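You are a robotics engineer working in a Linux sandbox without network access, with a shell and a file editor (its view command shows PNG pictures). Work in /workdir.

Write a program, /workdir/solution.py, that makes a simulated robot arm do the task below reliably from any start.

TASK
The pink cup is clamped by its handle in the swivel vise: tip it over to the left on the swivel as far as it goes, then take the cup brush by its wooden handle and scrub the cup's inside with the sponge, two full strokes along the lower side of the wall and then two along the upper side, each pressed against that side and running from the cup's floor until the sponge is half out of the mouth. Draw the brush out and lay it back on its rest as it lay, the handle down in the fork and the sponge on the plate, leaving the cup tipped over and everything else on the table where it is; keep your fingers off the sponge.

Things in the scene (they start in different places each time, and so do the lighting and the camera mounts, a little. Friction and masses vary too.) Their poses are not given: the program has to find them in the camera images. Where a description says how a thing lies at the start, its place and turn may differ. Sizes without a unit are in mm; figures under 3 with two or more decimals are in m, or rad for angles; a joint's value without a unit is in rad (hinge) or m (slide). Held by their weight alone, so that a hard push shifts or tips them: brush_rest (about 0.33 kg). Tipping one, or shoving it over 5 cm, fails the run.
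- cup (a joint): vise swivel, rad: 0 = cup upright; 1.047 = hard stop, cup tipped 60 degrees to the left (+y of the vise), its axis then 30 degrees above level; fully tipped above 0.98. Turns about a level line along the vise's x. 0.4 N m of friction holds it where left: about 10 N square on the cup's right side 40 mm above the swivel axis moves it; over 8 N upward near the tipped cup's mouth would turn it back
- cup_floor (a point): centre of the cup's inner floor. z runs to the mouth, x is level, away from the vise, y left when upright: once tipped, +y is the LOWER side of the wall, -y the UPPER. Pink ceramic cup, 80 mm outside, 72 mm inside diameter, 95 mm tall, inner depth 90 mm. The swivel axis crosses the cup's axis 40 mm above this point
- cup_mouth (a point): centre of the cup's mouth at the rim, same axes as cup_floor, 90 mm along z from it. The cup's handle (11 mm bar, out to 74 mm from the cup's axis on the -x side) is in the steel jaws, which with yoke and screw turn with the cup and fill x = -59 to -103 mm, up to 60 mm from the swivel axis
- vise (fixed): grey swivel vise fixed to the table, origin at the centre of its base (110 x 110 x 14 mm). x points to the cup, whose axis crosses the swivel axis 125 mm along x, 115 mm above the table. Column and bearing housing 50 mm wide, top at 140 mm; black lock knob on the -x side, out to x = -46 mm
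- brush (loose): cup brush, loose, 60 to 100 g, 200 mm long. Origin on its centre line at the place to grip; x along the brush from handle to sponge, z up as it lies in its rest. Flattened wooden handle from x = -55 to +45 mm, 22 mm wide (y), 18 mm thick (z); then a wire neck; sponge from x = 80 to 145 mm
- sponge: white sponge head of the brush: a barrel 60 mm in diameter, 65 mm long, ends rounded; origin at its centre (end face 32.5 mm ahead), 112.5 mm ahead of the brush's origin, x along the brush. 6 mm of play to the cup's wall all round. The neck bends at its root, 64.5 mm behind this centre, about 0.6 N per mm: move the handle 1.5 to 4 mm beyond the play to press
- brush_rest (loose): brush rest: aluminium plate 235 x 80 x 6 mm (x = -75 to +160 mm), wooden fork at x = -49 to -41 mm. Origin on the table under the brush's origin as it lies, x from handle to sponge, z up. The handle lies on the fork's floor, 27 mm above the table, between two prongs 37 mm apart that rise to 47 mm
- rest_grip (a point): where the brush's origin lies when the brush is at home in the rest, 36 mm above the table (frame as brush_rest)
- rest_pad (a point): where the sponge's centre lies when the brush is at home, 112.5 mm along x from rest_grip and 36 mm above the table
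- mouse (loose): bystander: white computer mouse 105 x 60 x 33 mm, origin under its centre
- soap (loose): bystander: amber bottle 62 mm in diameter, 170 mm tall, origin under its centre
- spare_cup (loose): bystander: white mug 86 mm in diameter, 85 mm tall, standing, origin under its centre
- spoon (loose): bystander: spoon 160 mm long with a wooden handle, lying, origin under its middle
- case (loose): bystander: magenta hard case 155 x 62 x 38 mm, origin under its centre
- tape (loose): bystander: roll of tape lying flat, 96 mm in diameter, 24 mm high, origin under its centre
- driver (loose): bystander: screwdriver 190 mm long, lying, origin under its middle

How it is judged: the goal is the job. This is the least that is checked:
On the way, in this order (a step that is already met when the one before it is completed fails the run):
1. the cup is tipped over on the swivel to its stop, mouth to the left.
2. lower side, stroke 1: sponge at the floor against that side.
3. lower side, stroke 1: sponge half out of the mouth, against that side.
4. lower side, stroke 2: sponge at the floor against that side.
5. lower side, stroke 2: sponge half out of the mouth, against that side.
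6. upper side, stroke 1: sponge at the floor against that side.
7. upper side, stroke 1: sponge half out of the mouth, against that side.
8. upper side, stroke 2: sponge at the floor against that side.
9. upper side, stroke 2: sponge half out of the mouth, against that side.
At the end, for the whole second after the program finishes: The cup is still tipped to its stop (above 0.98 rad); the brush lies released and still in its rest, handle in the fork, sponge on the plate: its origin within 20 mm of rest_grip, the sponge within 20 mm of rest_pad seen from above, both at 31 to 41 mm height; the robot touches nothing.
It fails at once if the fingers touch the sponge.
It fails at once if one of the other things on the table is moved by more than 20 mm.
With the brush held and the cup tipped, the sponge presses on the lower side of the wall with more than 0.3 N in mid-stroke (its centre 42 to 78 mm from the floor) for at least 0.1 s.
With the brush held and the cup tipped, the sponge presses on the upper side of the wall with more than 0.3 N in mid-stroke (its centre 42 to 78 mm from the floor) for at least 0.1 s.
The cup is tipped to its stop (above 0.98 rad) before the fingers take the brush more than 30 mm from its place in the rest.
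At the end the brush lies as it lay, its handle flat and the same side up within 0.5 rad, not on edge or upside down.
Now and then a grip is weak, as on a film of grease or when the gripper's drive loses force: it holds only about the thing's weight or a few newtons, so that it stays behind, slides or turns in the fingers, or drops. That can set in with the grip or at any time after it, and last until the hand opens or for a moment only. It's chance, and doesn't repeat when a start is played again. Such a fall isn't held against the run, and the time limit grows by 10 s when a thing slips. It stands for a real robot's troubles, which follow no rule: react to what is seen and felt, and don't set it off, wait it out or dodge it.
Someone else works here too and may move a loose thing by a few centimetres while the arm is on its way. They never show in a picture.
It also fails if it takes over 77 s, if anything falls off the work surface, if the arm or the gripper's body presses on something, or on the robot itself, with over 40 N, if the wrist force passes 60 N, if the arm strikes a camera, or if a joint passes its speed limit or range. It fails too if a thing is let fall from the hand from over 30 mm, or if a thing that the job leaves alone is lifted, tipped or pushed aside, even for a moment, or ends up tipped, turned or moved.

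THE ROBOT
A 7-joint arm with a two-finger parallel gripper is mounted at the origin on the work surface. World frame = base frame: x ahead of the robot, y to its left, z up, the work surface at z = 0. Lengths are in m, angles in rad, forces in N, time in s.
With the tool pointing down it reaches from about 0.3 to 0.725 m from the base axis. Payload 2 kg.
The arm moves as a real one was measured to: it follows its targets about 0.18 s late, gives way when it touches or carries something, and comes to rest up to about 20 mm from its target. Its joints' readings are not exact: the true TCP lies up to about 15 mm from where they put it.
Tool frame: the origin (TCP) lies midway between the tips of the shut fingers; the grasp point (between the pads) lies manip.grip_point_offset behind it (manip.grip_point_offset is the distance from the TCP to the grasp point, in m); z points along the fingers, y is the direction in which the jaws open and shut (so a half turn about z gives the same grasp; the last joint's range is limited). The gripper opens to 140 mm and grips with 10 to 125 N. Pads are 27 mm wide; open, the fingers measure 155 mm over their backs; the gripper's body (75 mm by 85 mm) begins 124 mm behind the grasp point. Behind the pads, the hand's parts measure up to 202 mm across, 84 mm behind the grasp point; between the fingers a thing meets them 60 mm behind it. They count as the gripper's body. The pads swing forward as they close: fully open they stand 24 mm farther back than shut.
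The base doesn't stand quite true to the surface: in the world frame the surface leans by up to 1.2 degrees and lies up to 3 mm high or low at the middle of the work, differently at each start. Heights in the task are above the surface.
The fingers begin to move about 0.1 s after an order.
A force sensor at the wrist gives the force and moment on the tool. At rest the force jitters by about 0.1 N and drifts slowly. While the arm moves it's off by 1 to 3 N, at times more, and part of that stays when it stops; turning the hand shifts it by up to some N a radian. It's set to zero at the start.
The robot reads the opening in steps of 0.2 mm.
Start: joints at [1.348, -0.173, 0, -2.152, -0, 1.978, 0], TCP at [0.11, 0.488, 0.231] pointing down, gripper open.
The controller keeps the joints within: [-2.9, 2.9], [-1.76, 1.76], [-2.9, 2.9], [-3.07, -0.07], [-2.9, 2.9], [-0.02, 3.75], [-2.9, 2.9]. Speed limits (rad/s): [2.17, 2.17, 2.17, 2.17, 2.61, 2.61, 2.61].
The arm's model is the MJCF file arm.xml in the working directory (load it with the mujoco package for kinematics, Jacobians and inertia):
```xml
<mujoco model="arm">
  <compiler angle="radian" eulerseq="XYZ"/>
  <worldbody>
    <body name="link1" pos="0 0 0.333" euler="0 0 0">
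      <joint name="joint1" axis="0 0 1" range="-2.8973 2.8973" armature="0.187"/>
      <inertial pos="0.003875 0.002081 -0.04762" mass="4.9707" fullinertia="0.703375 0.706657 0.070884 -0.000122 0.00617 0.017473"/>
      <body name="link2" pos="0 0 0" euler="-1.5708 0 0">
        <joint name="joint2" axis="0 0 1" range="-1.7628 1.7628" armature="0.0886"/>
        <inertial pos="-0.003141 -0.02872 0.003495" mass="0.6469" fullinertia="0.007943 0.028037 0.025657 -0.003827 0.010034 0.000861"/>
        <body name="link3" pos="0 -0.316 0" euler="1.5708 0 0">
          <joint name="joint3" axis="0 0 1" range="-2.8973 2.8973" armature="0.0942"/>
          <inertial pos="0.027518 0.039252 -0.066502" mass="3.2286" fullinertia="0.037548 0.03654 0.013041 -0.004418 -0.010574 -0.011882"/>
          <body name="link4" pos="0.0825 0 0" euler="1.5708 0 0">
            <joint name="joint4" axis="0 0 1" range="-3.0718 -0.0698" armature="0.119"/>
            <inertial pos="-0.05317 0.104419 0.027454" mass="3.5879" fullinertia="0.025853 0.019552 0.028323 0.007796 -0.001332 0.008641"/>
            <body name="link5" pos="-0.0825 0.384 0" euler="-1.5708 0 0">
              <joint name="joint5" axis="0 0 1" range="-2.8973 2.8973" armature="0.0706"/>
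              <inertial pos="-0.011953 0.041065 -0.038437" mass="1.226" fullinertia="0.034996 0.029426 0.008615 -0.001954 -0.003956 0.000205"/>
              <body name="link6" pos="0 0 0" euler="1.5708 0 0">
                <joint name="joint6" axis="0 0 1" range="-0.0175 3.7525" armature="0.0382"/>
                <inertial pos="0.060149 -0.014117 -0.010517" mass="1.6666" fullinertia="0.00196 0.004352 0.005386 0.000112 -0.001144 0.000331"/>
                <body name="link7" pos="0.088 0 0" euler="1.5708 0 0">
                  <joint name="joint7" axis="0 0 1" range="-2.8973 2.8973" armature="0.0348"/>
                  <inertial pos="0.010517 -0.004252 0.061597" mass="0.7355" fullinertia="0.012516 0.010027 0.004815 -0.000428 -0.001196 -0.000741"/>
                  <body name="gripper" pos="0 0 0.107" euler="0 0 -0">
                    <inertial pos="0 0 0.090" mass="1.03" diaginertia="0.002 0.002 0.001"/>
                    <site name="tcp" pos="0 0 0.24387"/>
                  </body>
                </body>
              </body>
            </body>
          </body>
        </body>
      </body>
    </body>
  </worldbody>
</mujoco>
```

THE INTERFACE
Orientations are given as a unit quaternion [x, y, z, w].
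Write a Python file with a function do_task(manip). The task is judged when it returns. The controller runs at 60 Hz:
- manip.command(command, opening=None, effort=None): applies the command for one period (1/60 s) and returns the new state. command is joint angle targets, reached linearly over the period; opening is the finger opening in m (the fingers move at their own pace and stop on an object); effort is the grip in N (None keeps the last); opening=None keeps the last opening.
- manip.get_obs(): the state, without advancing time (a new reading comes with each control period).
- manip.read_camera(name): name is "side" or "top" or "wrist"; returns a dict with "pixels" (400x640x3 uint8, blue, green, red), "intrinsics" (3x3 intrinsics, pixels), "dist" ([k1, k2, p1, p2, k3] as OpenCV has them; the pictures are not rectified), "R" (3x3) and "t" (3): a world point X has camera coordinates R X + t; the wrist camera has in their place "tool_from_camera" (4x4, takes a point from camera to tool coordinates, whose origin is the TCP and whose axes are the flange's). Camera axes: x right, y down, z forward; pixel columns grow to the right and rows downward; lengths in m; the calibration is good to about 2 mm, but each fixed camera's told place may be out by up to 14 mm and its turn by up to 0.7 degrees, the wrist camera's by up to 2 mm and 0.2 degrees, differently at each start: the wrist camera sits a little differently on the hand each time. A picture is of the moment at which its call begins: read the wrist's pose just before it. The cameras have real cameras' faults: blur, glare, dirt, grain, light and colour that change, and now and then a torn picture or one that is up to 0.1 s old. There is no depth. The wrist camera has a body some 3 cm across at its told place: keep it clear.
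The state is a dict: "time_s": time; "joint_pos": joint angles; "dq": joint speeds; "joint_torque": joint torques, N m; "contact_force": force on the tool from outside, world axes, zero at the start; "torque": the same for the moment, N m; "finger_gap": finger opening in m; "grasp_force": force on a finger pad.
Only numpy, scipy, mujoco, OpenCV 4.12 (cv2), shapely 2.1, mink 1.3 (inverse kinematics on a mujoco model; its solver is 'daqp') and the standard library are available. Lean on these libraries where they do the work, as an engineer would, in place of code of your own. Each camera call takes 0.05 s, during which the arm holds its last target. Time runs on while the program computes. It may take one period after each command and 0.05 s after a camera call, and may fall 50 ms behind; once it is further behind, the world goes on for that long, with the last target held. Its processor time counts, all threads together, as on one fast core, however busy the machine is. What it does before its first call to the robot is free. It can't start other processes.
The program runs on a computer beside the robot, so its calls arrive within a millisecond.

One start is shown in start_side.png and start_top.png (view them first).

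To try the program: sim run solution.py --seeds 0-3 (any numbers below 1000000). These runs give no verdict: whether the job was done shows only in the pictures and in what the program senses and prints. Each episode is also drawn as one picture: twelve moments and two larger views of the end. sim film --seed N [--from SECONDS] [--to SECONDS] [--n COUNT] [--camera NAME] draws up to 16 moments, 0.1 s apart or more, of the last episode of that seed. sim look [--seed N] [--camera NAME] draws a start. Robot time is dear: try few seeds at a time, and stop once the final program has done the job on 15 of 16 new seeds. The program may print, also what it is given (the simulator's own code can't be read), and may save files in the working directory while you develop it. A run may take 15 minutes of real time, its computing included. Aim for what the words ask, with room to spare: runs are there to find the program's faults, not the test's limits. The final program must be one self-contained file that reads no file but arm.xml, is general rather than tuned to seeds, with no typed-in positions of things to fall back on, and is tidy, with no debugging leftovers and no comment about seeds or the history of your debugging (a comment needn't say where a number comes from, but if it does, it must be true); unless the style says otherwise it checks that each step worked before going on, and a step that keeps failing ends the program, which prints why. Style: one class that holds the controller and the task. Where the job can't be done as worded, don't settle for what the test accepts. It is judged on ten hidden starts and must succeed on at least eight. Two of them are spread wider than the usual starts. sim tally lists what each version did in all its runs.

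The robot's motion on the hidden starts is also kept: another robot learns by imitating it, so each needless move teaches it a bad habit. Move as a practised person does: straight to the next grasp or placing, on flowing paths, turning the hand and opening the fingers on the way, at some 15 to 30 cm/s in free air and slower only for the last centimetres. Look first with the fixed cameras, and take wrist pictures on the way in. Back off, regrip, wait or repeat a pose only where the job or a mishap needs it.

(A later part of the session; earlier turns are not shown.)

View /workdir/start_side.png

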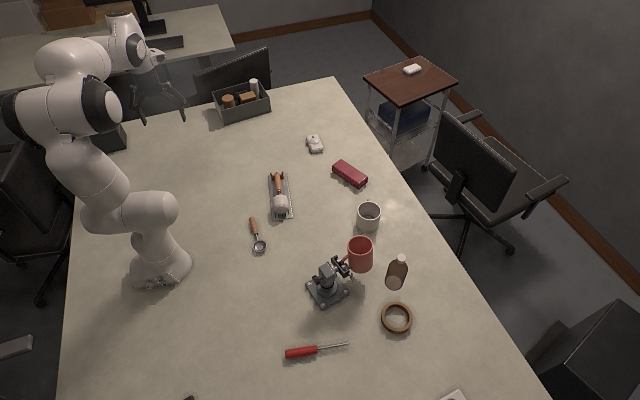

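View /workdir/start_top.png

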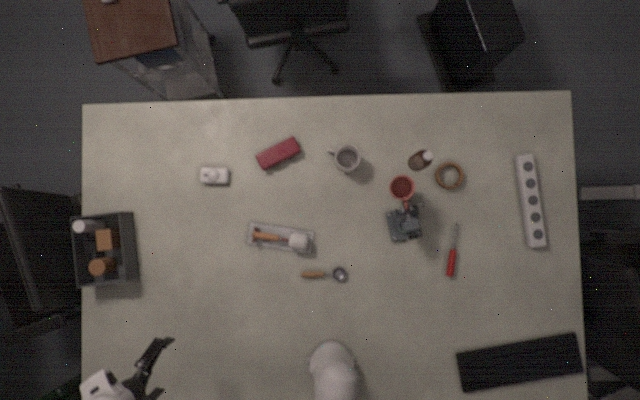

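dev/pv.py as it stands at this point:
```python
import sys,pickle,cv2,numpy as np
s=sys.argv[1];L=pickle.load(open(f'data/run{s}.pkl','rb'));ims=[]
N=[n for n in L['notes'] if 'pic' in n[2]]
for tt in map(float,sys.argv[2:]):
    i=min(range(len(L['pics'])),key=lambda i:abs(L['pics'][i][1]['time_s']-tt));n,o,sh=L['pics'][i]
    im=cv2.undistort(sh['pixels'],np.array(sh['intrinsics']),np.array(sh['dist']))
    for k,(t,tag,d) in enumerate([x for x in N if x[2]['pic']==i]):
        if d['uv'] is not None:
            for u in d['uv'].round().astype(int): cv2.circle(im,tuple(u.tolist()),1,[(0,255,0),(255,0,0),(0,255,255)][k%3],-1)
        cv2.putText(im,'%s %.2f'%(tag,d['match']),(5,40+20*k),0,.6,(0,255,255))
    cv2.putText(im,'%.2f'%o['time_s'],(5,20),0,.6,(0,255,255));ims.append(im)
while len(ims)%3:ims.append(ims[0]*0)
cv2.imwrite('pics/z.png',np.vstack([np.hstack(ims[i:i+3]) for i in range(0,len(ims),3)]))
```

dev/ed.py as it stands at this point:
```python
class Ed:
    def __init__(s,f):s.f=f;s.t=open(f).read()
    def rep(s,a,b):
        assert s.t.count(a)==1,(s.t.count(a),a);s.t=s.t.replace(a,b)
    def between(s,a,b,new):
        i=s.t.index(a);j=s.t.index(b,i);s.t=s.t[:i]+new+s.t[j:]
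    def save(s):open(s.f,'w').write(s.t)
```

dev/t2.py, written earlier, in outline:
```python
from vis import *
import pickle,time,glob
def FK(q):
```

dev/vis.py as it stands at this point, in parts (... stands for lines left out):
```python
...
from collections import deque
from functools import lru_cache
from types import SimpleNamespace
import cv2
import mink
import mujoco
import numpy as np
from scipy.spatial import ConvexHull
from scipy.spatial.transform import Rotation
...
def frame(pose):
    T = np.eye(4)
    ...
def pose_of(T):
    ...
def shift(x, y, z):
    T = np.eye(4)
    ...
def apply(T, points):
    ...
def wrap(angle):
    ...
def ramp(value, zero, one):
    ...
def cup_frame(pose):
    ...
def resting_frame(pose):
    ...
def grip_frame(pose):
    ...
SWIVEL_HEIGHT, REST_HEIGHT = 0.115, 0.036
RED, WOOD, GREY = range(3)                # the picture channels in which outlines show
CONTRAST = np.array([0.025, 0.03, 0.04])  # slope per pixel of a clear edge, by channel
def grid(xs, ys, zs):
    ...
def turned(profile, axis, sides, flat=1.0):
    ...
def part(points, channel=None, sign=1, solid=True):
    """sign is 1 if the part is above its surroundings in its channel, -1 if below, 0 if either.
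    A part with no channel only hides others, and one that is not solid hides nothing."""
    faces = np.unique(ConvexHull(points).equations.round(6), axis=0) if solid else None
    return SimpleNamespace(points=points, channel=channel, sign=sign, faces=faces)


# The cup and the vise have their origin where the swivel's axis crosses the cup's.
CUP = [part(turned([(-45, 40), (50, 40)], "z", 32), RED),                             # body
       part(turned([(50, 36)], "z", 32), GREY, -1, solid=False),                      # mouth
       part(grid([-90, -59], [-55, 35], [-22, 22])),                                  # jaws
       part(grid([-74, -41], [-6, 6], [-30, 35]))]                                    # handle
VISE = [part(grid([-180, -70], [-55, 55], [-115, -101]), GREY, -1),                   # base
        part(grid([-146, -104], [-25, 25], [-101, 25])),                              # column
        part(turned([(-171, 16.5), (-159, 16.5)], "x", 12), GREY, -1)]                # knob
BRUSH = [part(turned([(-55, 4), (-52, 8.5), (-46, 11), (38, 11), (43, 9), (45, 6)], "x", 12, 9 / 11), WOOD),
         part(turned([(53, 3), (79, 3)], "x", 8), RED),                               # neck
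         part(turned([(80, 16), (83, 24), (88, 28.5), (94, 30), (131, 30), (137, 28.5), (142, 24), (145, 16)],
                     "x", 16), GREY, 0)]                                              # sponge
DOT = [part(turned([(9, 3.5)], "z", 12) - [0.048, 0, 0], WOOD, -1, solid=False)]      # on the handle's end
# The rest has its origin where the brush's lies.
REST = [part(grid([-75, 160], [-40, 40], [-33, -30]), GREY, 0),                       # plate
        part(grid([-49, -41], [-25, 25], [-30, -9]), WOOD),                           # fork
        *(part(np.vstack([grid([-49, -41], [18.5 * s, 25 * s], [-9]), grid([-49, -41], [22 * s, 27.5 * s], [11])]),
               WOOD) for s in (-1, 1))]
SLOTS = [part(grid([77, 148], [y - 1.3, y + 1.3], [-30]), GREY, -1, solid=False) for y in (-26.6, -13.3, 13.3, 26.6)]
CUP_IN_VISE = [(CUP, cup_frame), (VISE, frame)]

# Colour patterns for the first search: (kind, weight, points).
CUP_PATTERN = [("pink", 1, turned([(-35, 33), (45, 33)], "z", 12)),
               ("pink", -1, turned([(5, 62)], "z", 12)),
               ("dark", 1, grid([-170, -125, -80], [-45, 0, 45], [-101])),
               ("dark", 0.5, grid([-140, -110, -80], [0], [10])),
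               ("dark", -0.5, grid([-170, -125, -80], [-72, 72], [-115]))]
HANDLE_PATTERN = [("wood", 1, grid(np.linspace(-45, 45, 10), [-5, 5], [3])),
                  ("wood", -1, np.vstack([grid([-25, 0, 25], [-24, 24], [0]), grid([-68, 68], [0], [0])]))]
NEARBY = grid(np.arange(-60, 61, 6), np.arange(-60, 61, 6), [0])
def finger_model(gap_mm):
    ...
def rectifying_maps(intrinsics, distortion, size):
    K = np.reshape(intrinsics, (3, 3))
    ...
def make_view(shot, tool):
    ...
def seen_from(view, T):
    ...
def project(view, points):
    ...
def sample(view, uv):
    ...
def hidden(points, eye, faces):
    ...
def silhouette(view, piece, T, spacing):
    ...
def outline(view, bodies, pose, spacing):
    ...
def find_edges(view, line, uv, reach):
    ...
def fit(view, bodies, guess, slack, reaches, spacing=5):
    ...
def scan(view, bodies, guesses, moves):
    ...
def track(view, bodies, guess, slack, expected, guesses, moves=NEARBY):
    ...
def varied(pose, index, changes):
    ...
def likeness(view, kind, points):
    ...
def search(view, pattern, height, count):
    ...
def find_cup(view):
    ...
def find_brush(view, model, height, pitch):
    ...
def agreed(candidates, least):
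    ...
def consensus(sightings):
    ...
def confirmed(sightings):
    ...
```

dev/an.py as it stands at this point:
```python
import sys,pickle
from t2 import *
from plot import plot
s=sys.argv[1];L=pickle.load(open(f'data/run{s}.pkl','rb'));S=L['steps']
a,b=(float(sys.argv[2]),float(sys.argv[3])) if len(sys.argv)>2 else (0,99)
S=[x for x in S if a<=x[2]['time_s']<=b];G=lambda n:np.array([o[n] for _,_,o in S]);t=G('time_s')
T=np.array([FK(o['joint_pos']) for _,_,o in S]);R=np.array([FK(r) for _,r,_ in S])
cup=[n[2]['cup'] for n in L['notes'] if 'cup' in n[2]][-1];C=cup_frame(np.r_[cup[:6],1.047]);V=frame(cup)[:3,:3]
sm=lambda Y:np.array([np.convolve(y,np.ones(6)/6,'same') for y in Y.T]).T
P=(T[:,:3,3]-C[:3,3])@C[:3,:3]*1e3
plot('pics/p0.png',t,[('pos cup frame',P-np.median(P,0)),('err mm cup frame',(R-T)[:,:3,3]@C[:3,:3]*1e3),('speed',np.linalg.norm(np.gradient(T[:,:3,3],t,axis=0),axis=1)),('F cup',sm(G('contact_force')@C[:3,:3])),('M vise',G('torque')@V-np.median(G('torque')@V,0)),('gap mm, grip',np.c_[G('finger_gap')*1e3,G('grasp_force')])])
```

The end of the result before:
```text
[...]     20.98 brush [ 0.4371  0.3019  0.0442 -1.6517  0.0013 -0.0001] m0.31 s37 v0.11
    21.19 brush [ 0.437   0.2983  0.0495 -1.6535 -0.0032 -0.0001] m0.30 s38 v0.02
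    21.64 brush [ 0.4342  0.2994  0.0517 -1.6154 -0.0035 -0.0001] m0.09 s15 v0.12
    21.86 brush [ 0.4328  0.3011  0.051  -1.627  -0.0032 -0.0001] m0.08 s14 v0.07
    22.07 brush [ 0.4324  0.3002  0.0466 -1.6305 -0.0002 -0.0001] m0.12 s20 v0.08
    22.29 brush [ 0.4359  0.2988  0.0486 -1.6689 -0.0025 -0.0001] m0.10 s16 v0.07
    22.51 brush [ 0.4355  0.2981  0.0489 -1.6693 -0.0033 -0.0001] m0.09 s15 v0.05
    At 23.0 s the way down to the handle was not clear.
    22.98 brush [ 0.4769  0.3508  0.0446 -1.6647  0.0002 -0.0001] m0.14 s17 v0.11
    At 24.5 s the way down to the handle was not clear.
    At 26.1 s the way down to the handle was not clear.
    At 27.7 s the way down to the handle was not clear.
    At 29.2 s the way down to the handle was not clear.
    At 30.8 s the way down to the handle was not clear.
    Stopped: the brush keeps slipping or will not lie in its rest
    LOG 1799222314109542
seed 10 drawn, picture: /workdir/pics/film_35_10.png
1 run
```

```bash
cd /workdir; python3 dev/pv.py 9 30.11 30.68 32.49 34.0 35.5 36.5 37.5 39.5 57; cp pics/z.png pics/z5.png; python3 dev/pv.py 10 13.81 13.94 14.24 14.46 14.68 20.98; sed -n '/32.49/,/40.73/p' data/run9.txt | cut -c1-120; tail -22 data/run9.txt; python3 dev/an.py 9 28 58
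```

View /workdir/pics/z5.png

View /workdir/pics/z.png

View /workdir/pics/film_35_10.png

```text
    32.49 grip [-0.0025 -0.0006 -0.0103  1.2304 -0.0007] m0.51 s66 v0.10
    32.71 grip [-0.0019 -0.0008 -0.0099  1.2598 -0.0035] m0.22 s27 v0.09
    32.71 rest [ 0.612   0.1894  0.0384 -2.2009 -0.0052  0.0003] m0.24 s29 v0.09
    32.92 grip [-0.0056 -0.0007 -0.0003  1.4643  0.0029] m0.41 s42 v0.07
    32.92 rest [ 0.612   0.1886  0.0352 -2.2252 -0.0052  0.0003] m0.64 s92 v0.07
    33.14 grip [-0.0071 -0.0004 -0.0058  1.4594 -0.0028] m0.42 s46 v0.13
    33.14 rest [ 0.6115  0.1896  0.0354 -2.22   -0.0052  0.0003] m0.70 s99 v0.13
    33.36 grip [-0.0081 -0.0004 -0.0081  1.454  -0.002 ] m0.45 s49 v0.11
    33.36 rest [ 0.6113  0.1901  0.0356 -2.2209 -0.0052  0.0003] m0.59 s86 v0.11
    37.51 brush [ 0.629   0.2146  0.0441 -2.22    0.0009  0.      0.003  -0.0001  0.0128] m0.35 s91 v0.03
    37.73 brush [ 0.6285  0.214   0.0454 -2.2242 -0.0006 -0.0002  0.0023 -0.      0.0229] m0.39 s107 v0.00
    37.73 lies [ 0.0025 -0.0001  0.    ] [ 0.115   0.0022 -0.    ]
    37.94 brush [ 0.6286  0.2162  0.0397 -2.2276 -0.0005 -0.0003  0.0054  0.0015  0.0358] m0.46 s126 v0.05
    38.16 brush [ 0.6274  0.2134  0.0388 -2.2337 -0.0005 -0.0001  0.0021  0.0014  0.0404] m0.38 s122 v0.14
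    38.38 brush [ 0.6286  0.2166  0.0349 -2.2285 -0.0012 -0.0004  0.0059  0.0022  0.0338] m0.44 s139 v0.05
    38.59 brush [ 0.6289  0.2179  0.0349 -2.2258 -0.0026 -0.0006  0.0062  0.0022  0.032 ] m0.43 s136 v0.08
    38.81 brush [ 0.6288  0.2184  0.0346 -2.2255 -0.0019 -0.001   0.0065  0.0022  0.0306] m0.43 s134 v0.06
    39.02 brush [ 0.6285  0.2185  0.035  -2.2266 -0.0016 -0.0007  0.0063  0.0021  0.0336] m0.43 s134 v0.05
    39.24 brush [ 0.6281  0.2181  0.0365 -2.227   0.0015 -0.0014  0.0055  0.002   0.0339] m0.42 s129 v0.05
    39.73 brush [ 0.6254  0.2116  0.0382 -2.2216 -0.0014 -0.0003  0.0002  0.002   0.0146] m0.40 s115 v0.00
    39.94 brush [ 0.6249  0.2115  0.0379 -2.2427  0.0012  0.0004  0.0001  0.0022  0.0333] m0.42 s128 v0.00
    39.94 lies [0.0002 0.0021 0.    ] [ 0.1126  0.005  -0.    ]
    At 39.9 s the fingers did not get a firm hold of the handle.
    40.16 brush [ 0.625   0.2115  0.038  -2.2438  0.0012  0.     -0.      0.0022  0.0353] m0.44 s136 v0.00
    40.73 grip [-0.0021 -0.0008  0.0147  0.1491  0.0149] m0.59 s84 v0.01
    52.94 grip [-0.0017 -0.0005  0.0142  0.1684  0.0117] m0.53 s74 v0.11
    53.16 grip [-0.0009 -0.0006  0.0149  0.1898  0.0126] m0.52 s74 v0.13
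    53.38 grip [-0.001  -0.0006  0.0148  0.186   0.0123] m0.53 s76 v0.13
    53.59 grip [-0.0012 -0.0006  0.0148  0.1805  0.0125] m0.57 s81 v0.12
    53.81 grip [-0.0016 -0.0005  0.0153  0.1644  0.0108] m0.58 s83 v0.13
    54.02 grip [-0.0016 -0.0005  0.0161  0.162   0.0096] m0.61 s87 v0.14
    54.24 grip [-0.0019 -0.0006  0.0157  0.1603  0.0113] m0.64 s91 v0.13
    54.24 rest [ 0.6283  0.2179  0.0353 -2.2259  0.0012  0.0001] m0.17 s20 v0.13
    54.46 grip [-0.0022 -0.0007  0.0165  0.1197  0.0245] m0.55 s79 v0.12
    54.46 rest [ 0.6259  0.2132  0.0332 -2.2232  0.0012  0.0001] m0.45 s40 v0.12
    54.67 grip [-0.0024 -0.0007  0.0141  0.1235  0.0195] m0.59 s85 v0.12
    54.67 rest [ 0.6233  0.2111  0.0335 -2.2227  0.0012  0.0001] m0.47 s41 v0.12
    56.09 brush [ 0.6229  0.2146  0.0399 -2.1981 -0.001  -0.0003 -0.0019  0.0017 -0.0471] m0.23 s67 v0.01
    56.31 brush [ 0.6252  0.2255  0.0375 -2.2139 -0.0023  0.001   0.0025 -0.0005  0.0136] m0.33 s105 v0.04
    56.52 brush [ 0.6244  0.2276  0.0378 -2.1827 -0.0017  0.0005  0.0039  0.0019 -0.0196] m0.32 s102 v0.16
    56.74 brush [ 0.6247  0.2266  0.0377 -2.1786 -0.0019 -0.0003  0.0044  0.0019 -0.0243] m0.37 s114 v0.12
    56.96 brush [ 0.6242  0.2261  0.0376 -2.1705 -0.     -0.0008  0.0052  0.0023 -0.0296] m0.45 s138 v0.01
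    57.02 lies [0.005  0.0022 0.    ] [ 0.1174 -0.0009  0.    ]
    Done.
    LOG 1799222255939873
seed 9 drawn, picture: /workdir/pics/film_34_9.png
1 run
```

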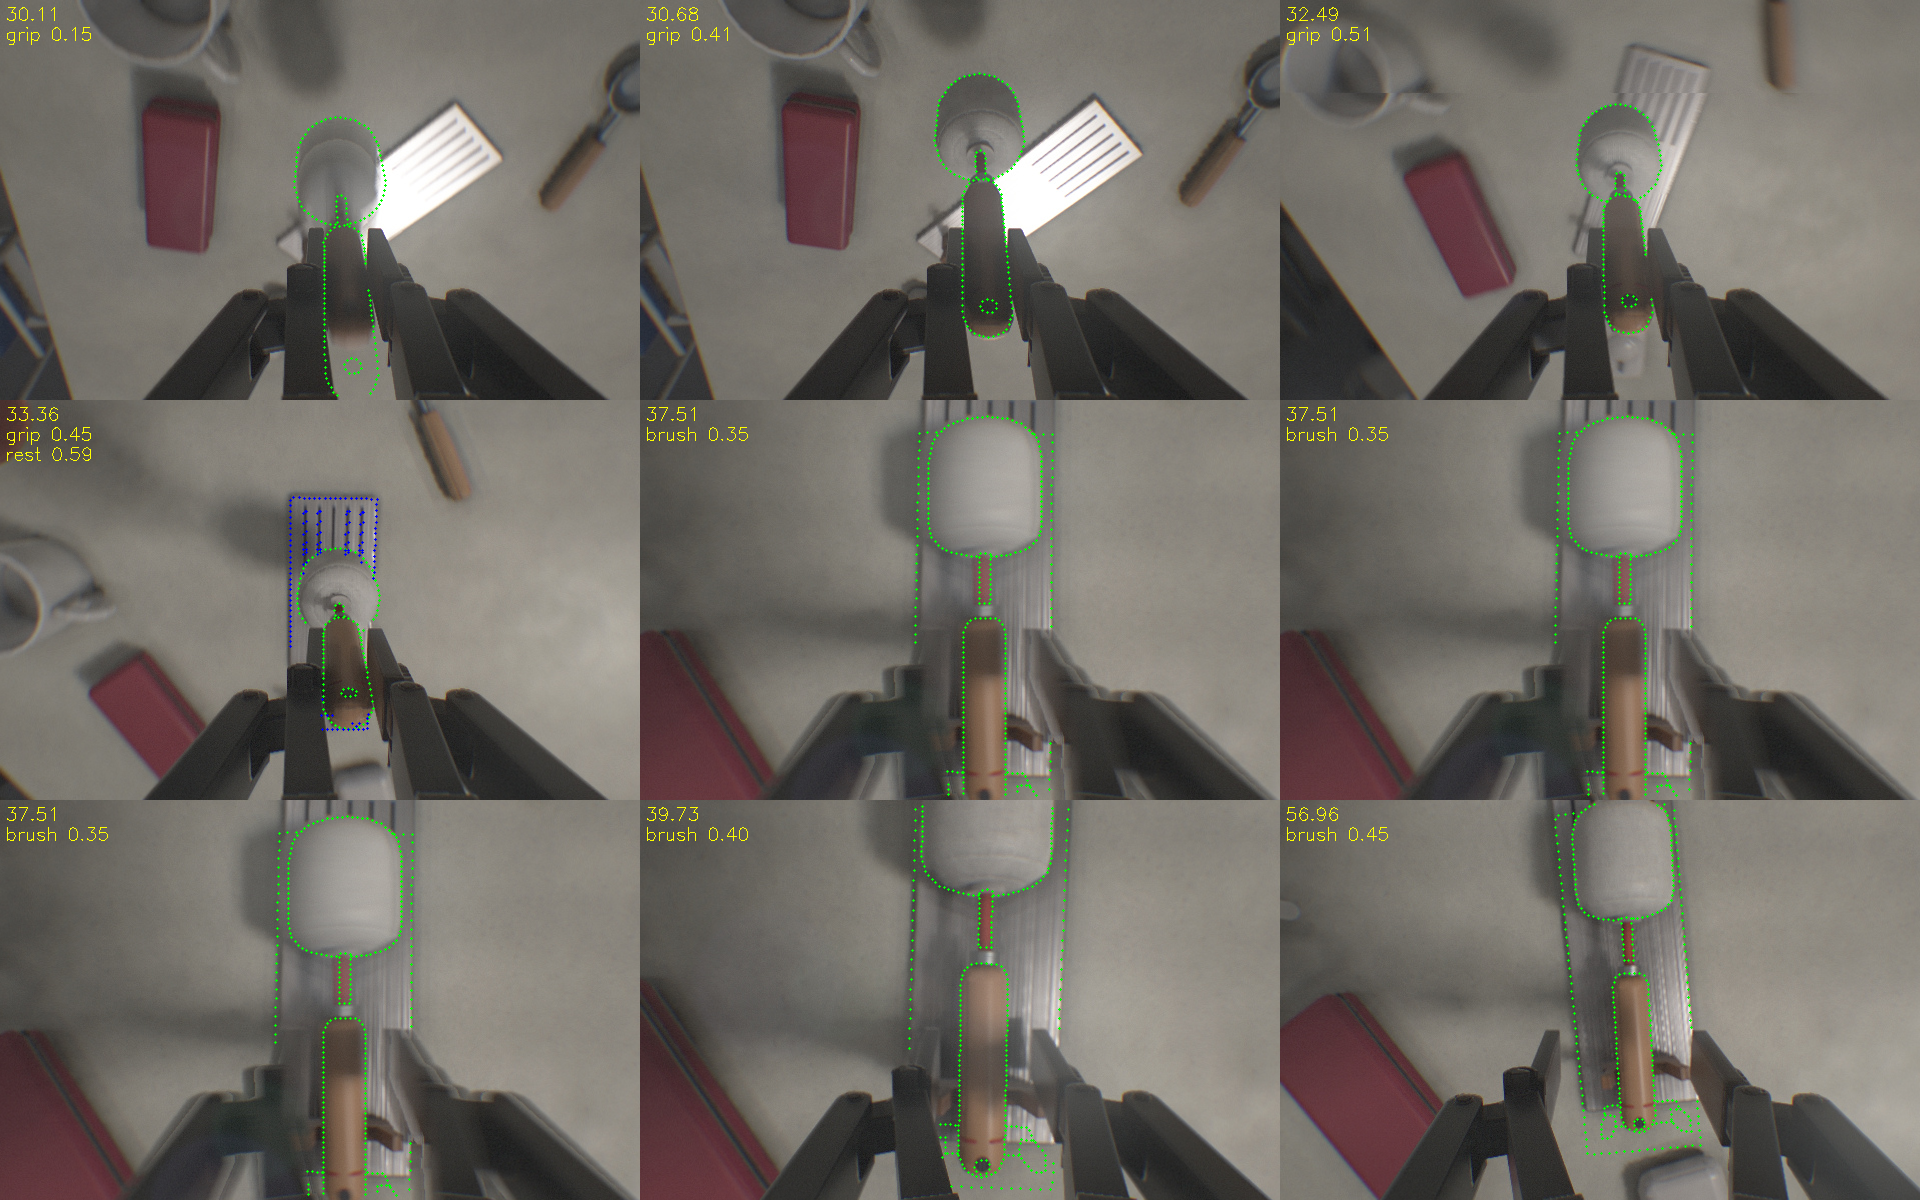

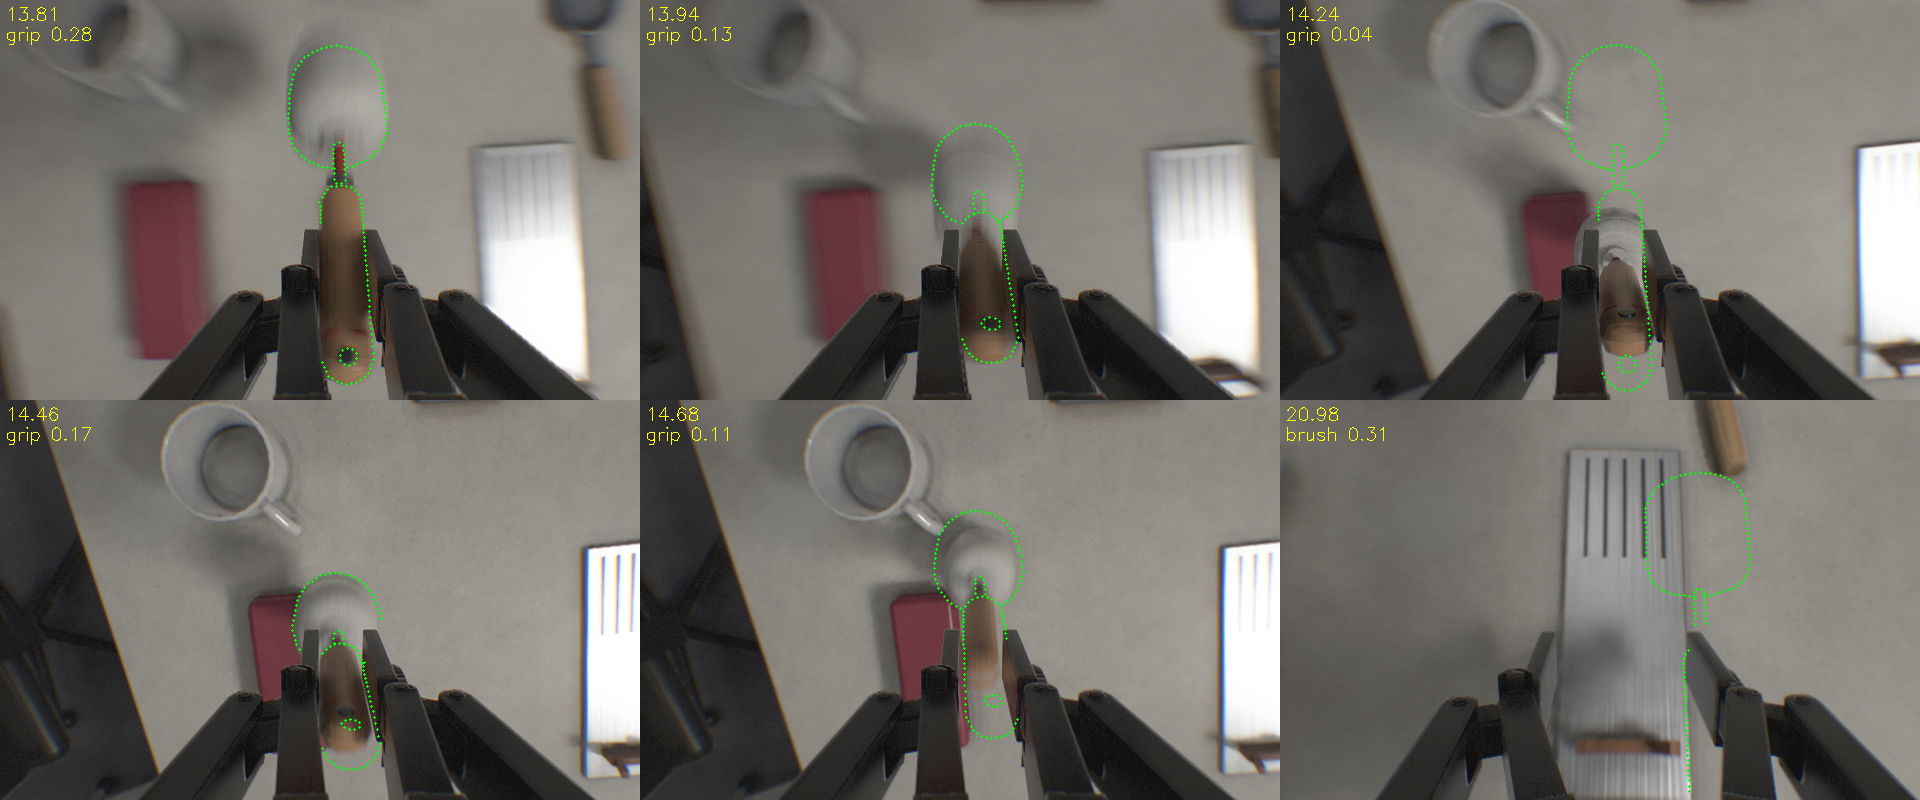

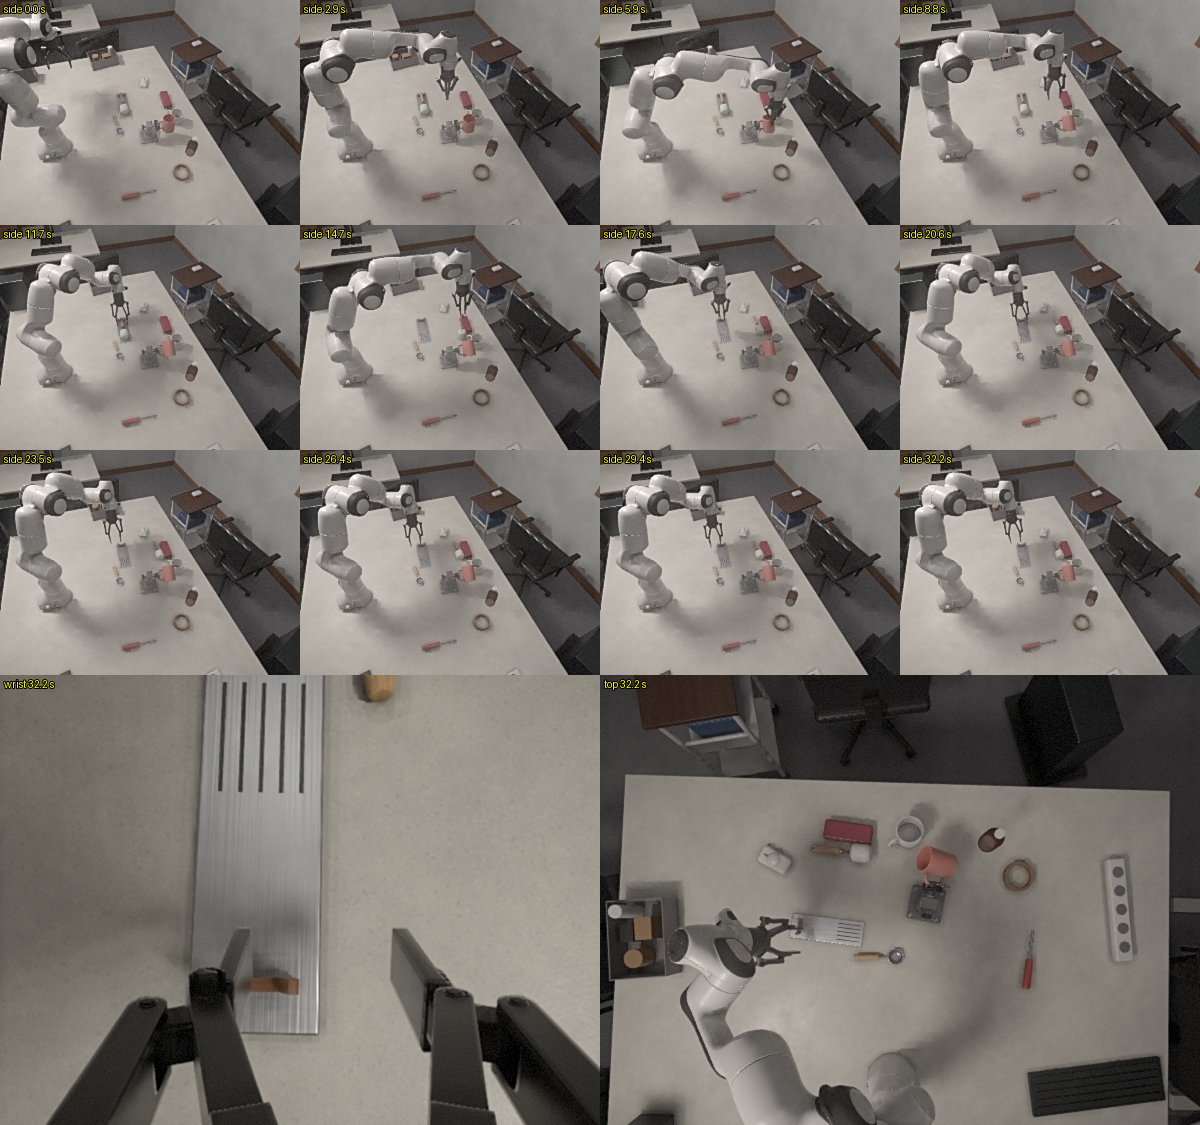

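```bash
cd /workdir; PYTHONPATH=dev python3 - <<'E'
from ed import Ed
v=Ed('dev/vis.py')
v.rep("SLOTS = [part(grid([77, 148], [y - 1.3, y + 1.3], [-30]), GREY, -1, solid=False) for y in (-26.6, -13.3, 13.3, 26.6)]","SLOTS = [part(grid([77, 148], [y - 1.3, y + 1.3], [-30]), GREY, -1, solid=False) for y in 13.3 * np.arange(-2, 3)]")
v.save()
E
cat > dev/a8.py <<'E'
import pickle,sys,time
from t2 import *
FL=np.diag([-1,1,-1,1.]);rng=np.random.default_rng(0);ims=[]
for s in (1,2,3,4,6,7,8,9):
  L=pickle.load(open(f'data/run{s}.pkl','rb'));N=L['notes'];R=[i for i,n in enumerate(N) if n[1]=='rest'][-3:]
  true=[n[2]['brush'] for n in N if n[1]=='gripped'][0].copy();true[4:]=0;print(s,end=' ')
  for i in R:
    n=N[i];_,o,sh=L['pics'][n[2]['pic']]
    if sh['pixels'].ndim<3:sh=dict(sh,pixels=cv2.imdecode(sh['pixels'],1))
    T=FK(o['joint_pos']);v=make_view(sh,T);H=T@FL;v.screens=[(finger_model(19),H),(BRUSH,H@grip_frame(N[i-1][2]['pose']))];E=[];M=[]
    for k in range(9):
        a=k*np.pi/4;g=true+(k>0)*np.array([.04*np.cos(a),.04*np.sin(a),0,rng.uniform(-.2,.2),0,0])
        f=track(v,[(REST+SLOTS,frame)],g,[.02,.02,.006,.1,0,0],1,varied(g,3,(-.2,-.1,0,.1,.2)))
        E.append((f.pose-true)[:3]@frame(true)[:3,:3]);M.append(f.match)
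        if k==0 and i==R[1]:
            im=sh['pixels'].copy()
            for u in f.uv.astype(int):cv2.circle(im,tuple(u.tolist()),1,(0,255,0),-1)
            ims.append(im[:,140:540])
    E=np.array(E)*1e3;ok=(abs(E[1:,0])<7)&(abs(E[1:,1])<4)
    print('| e0',E[0,:2].round(1),'m%.2f ok %d/8'%(M[0],ok.sum()),'bad m',np.round(np.array(M)[1:][~ok],2).max(initial=0),end=' ')
  print()
cv2.imwrite('pics/z.png',np.vstack([np.hstack(ims[:4]),np.hstack(ims[4:])]))
E
OMP_NUM_THREADS=1 python3 dev/a8.py
```

View /workdir/pics/z.png

```text
1 | e0 [1.2 1.5] m0.52 ok 3/8 bad m 0.51 | e0 [1.2 1. ] m0.65 ok 2/8 bad m 0.55 | e0 [0.1 0.4] m0.67 ok 3/8 bad m 0.51 
2 | e0 [5.7 3.4] m0.43 ok 1/8 bad m 0.44 | e0 [2.7 4.9] m0.53 ok 1/8 bad m 0.46 | e0 [0.8 1.7] m0.48 ok 2/8 bad m 0.44 
3 | e0 [4.9 3.4] m0.53 ok 1/8 bad m 0.54 | e0 [0.9 0.7] m0.53 ok 0/8 bad m 0.63 | e0 [1.  5.3] m0.62 ok 0/8 bad m 0.63 
4 | e0 [5.9 2.2] m0.78 ok 6/8 bad m 0.7 | e0 [2.2 1.9] m0.80 ok 5/8 bad m 0.57 | e0 [1.7 1.5] m0.79 ok 5/8 bad m 0.68 
6 | e0 [4.2 2.4] m0.60 ok 5/8 bad m 0.61 | e0 [1.8 2.7] m0.74 ok 2/8 bad m 0.73 | e0 [1.  1.9] m0.72 ok 2/8 bad m 0.63 
7 | e0 [ 3.  -2.2] m0.20 ok 1/8 bad m 0.19 | e0 [0.4 3.6] m0.67 ok 1/8 bad m 0.51 | e0 [0.1 3.2] m0.65 ok 1/8 bad m 0.46 
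8 | e0 [4.4 3.2] m0.38 ok 3/8 bad m 0.37 | e0 [2.4 3.7] m0.77 ok 6/8 bad m 0.68 | e0 [0.7 3.2] m0.73 ok 6/8 bad m 0.46 
9 | e0 [-2.1  0.7] m0.23 ok 0/8 bad m 0.22 | e0 [-1.1  1.7] m0.74 ok 3/8 bad m 0.46 | e0 [-0.   0.8] m0.75 ok 1/8 bad m 0.52
```

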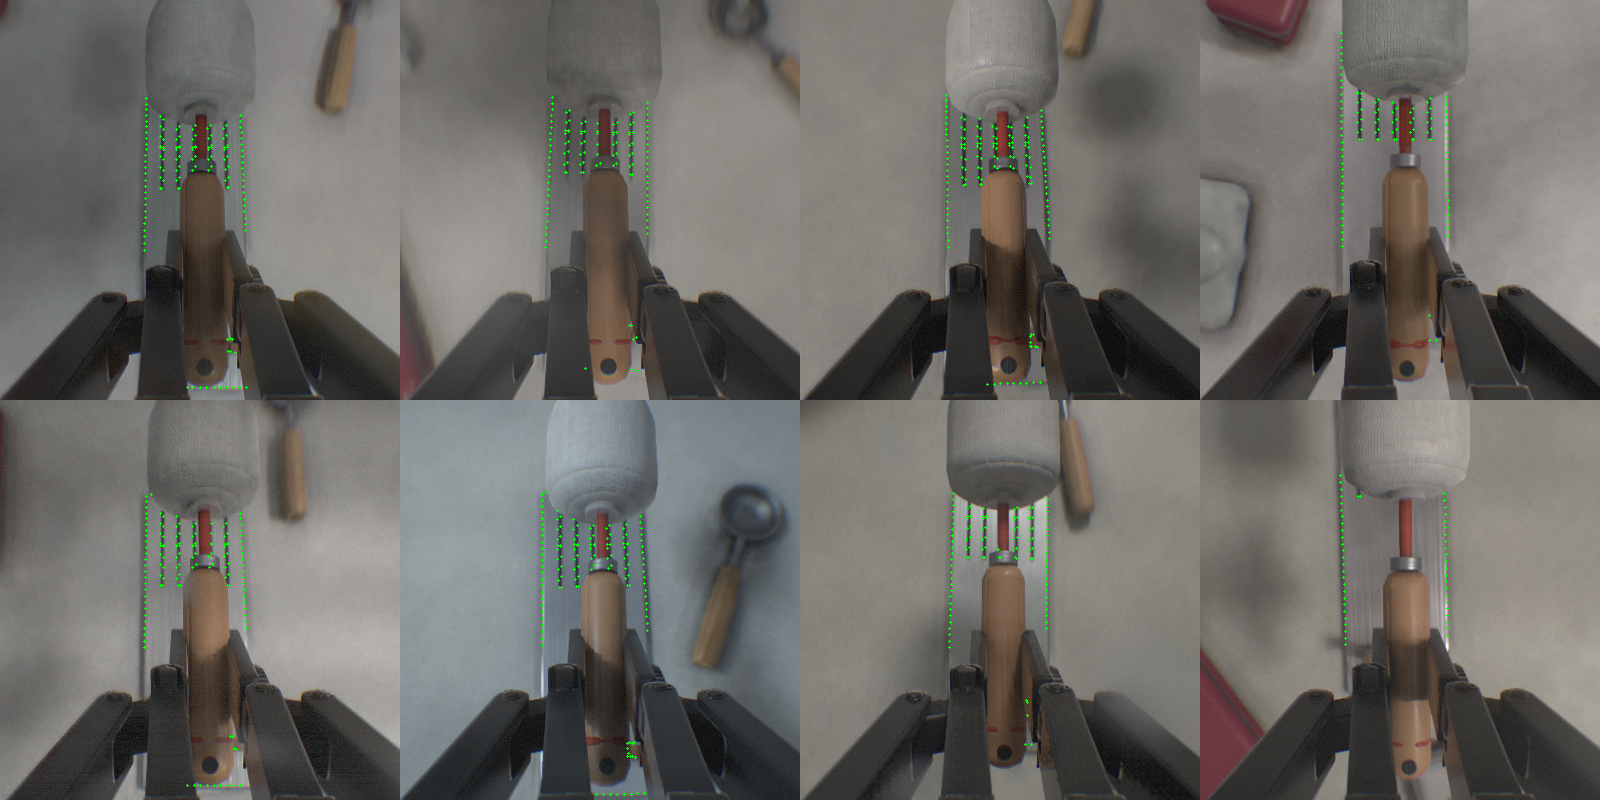

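```bash
cd /workdir; cat > dev/a9.py <<'E'
import pickle,sys,time
from t2 import *
FL=np.diag([-1,1,-1,1.]);rng=np.random.default_rng(0);ims=[]
B=[(BRUSH[:1]+DOT,frame),(BRUSH[1:],frame)]
def V(L,n):
    _,o,sh=L['pics'][n[2]['pic']]
    if sh['pixels'].ndim<3:sh=dict(sh,pixels=cv2.imdecode(sh['pixels'],1))
    T=FK(o['joint_pos']);v=make_view(sh,T);v.screens=[(finger_model(round(o['finger_gap']*1e3)),T@FL)];return v
for s in (1,2,3,4,5,6,7,8,9,10):
  L=pickle.load(open(f'data/run{s}.pkl','rb'));N=L['notes'];g0=[n for n in N if n[1]=='gripped'][0];true=g0[2]['brush'].copy();true[4:]=0;print(s,end=' ')
  R=[n for n in N if n[1]=='brush' and n[0]<g0[0]]
  for n in (R[2],R[4],R[7]):
    v=V(L,n);E=[];M=[]
    for k in range(9):
        a=k*np.pi/4;g=true+(k>0)*np.array([.045*np.cos(a),.045*np.sin(a),rng.uniform(-.01,.01),rng.uniform(-.25,.25),0,0])
        f=track(v,B,g,[.02,.02,.012,.1,.012,0],1,varied(g,3,(-.24,-.12,0,.12,.24)))
        E.append((f.pose-true)[:3]@frame(true)[:3,:3]);M.append(f.match)
    E=np.array(E)*1e3;ok=(abs(E[1:,0])<5)&(abs(E[1:,1])<4)
    print('| e0',E[0].round(1),'m%.2f ok %d/8'%(M[0],ok.sum()),np.round(np.array(M)[1:][~ok],2).max(initial=0),end=' ')
  n=[n for n in N if n[1]=='brush'][-1];v=V(L,n);fb=fit(v,B,n[2]['pose'][:6],[.02,.02,.012,.1,.03,0],[10,4,3]);v.screens.append((BRUSH,frame(fb.pose)))
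  g=fb.pose*[1,1,1,1,0,0];f=track(v,[(REST[1:],frame),(REST[:1]+SLOTS,frame)],g,[.02,.02,.006,.1,0,0],1,varied(g,3,(-.12,0,.12)))
  print('|| end',((fb.pose-f.pose)[:3]@frame(f.pose)[:3,:3]*1e3).round(1),'%.2f %.2f'%(fb.match,f.match),n[2]['pose'][6:8]*1e3)
E
OMP_NUM_THREADS=1 python3 dev/a9.py
```

```text
1 | e0 [0.8 1.9 0.9] m0.60 ok 8/8 0.0 | e0 [0.6 0.7 0.2] m0.57 ok 8/8 0.0 | e0 [-0.1 -0.2  0.8] m0.58 ok 7/8 0.2 || end [-2.8  1.2  3.8] 0.59 0.45 [-2.723   1.7588]
2 | e0 [ 0.5  2.7 -1.2] m0.57 ok 8/8 0.0 | e0 [ 0.2  1.1 -0.4] m0.56 ok 8/8 0.0 | e0 [0.1 0.1 0.4] m0.56 ok 8/8 0.0 || end [ 2.6  2.7 -3. ] 0.55 0.37 [3.0342 2.4791]
3 | e0 [ 1.   2.4 -0.6] m0.64 ok 8/8 0.0 | e0 [0.4 1.1 0.4] m0.61 ok 8/8 0.0 | e0 [ 0.1 -0.2  1.4] m0.61 ok 6/8 0.4 || end [0.6 1.8 2.2] 0.61 0.42 [0.8775 1.3665]
4 | e0 [1.2 2.2 0.2] m0.57 ok 7/8 0.42 | e0 [1.2 1.  2.7] m0.56 ok 6/8 0.35 | e0 [0.1 0.1 0.6] m0.64 ok 8/8 0.0 || end [ 2.1  1.8 -0. ] 0.61 0.43 [2.1912 1.7921]
Traceback (most recent call last):
  File "/workdir/dev/a9.py", line 10, in <module>
    L=pickle.load(open(f'data/run{s}.pkl','rb'));N=L['notes'];g0=[n for n in N if n[1]=='gripped'][0];true=g0[2]['brush'].copy();true[4:]=0;print(s,end=' ')
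_pickle.UnpicklingError: pickle data was truncated
```

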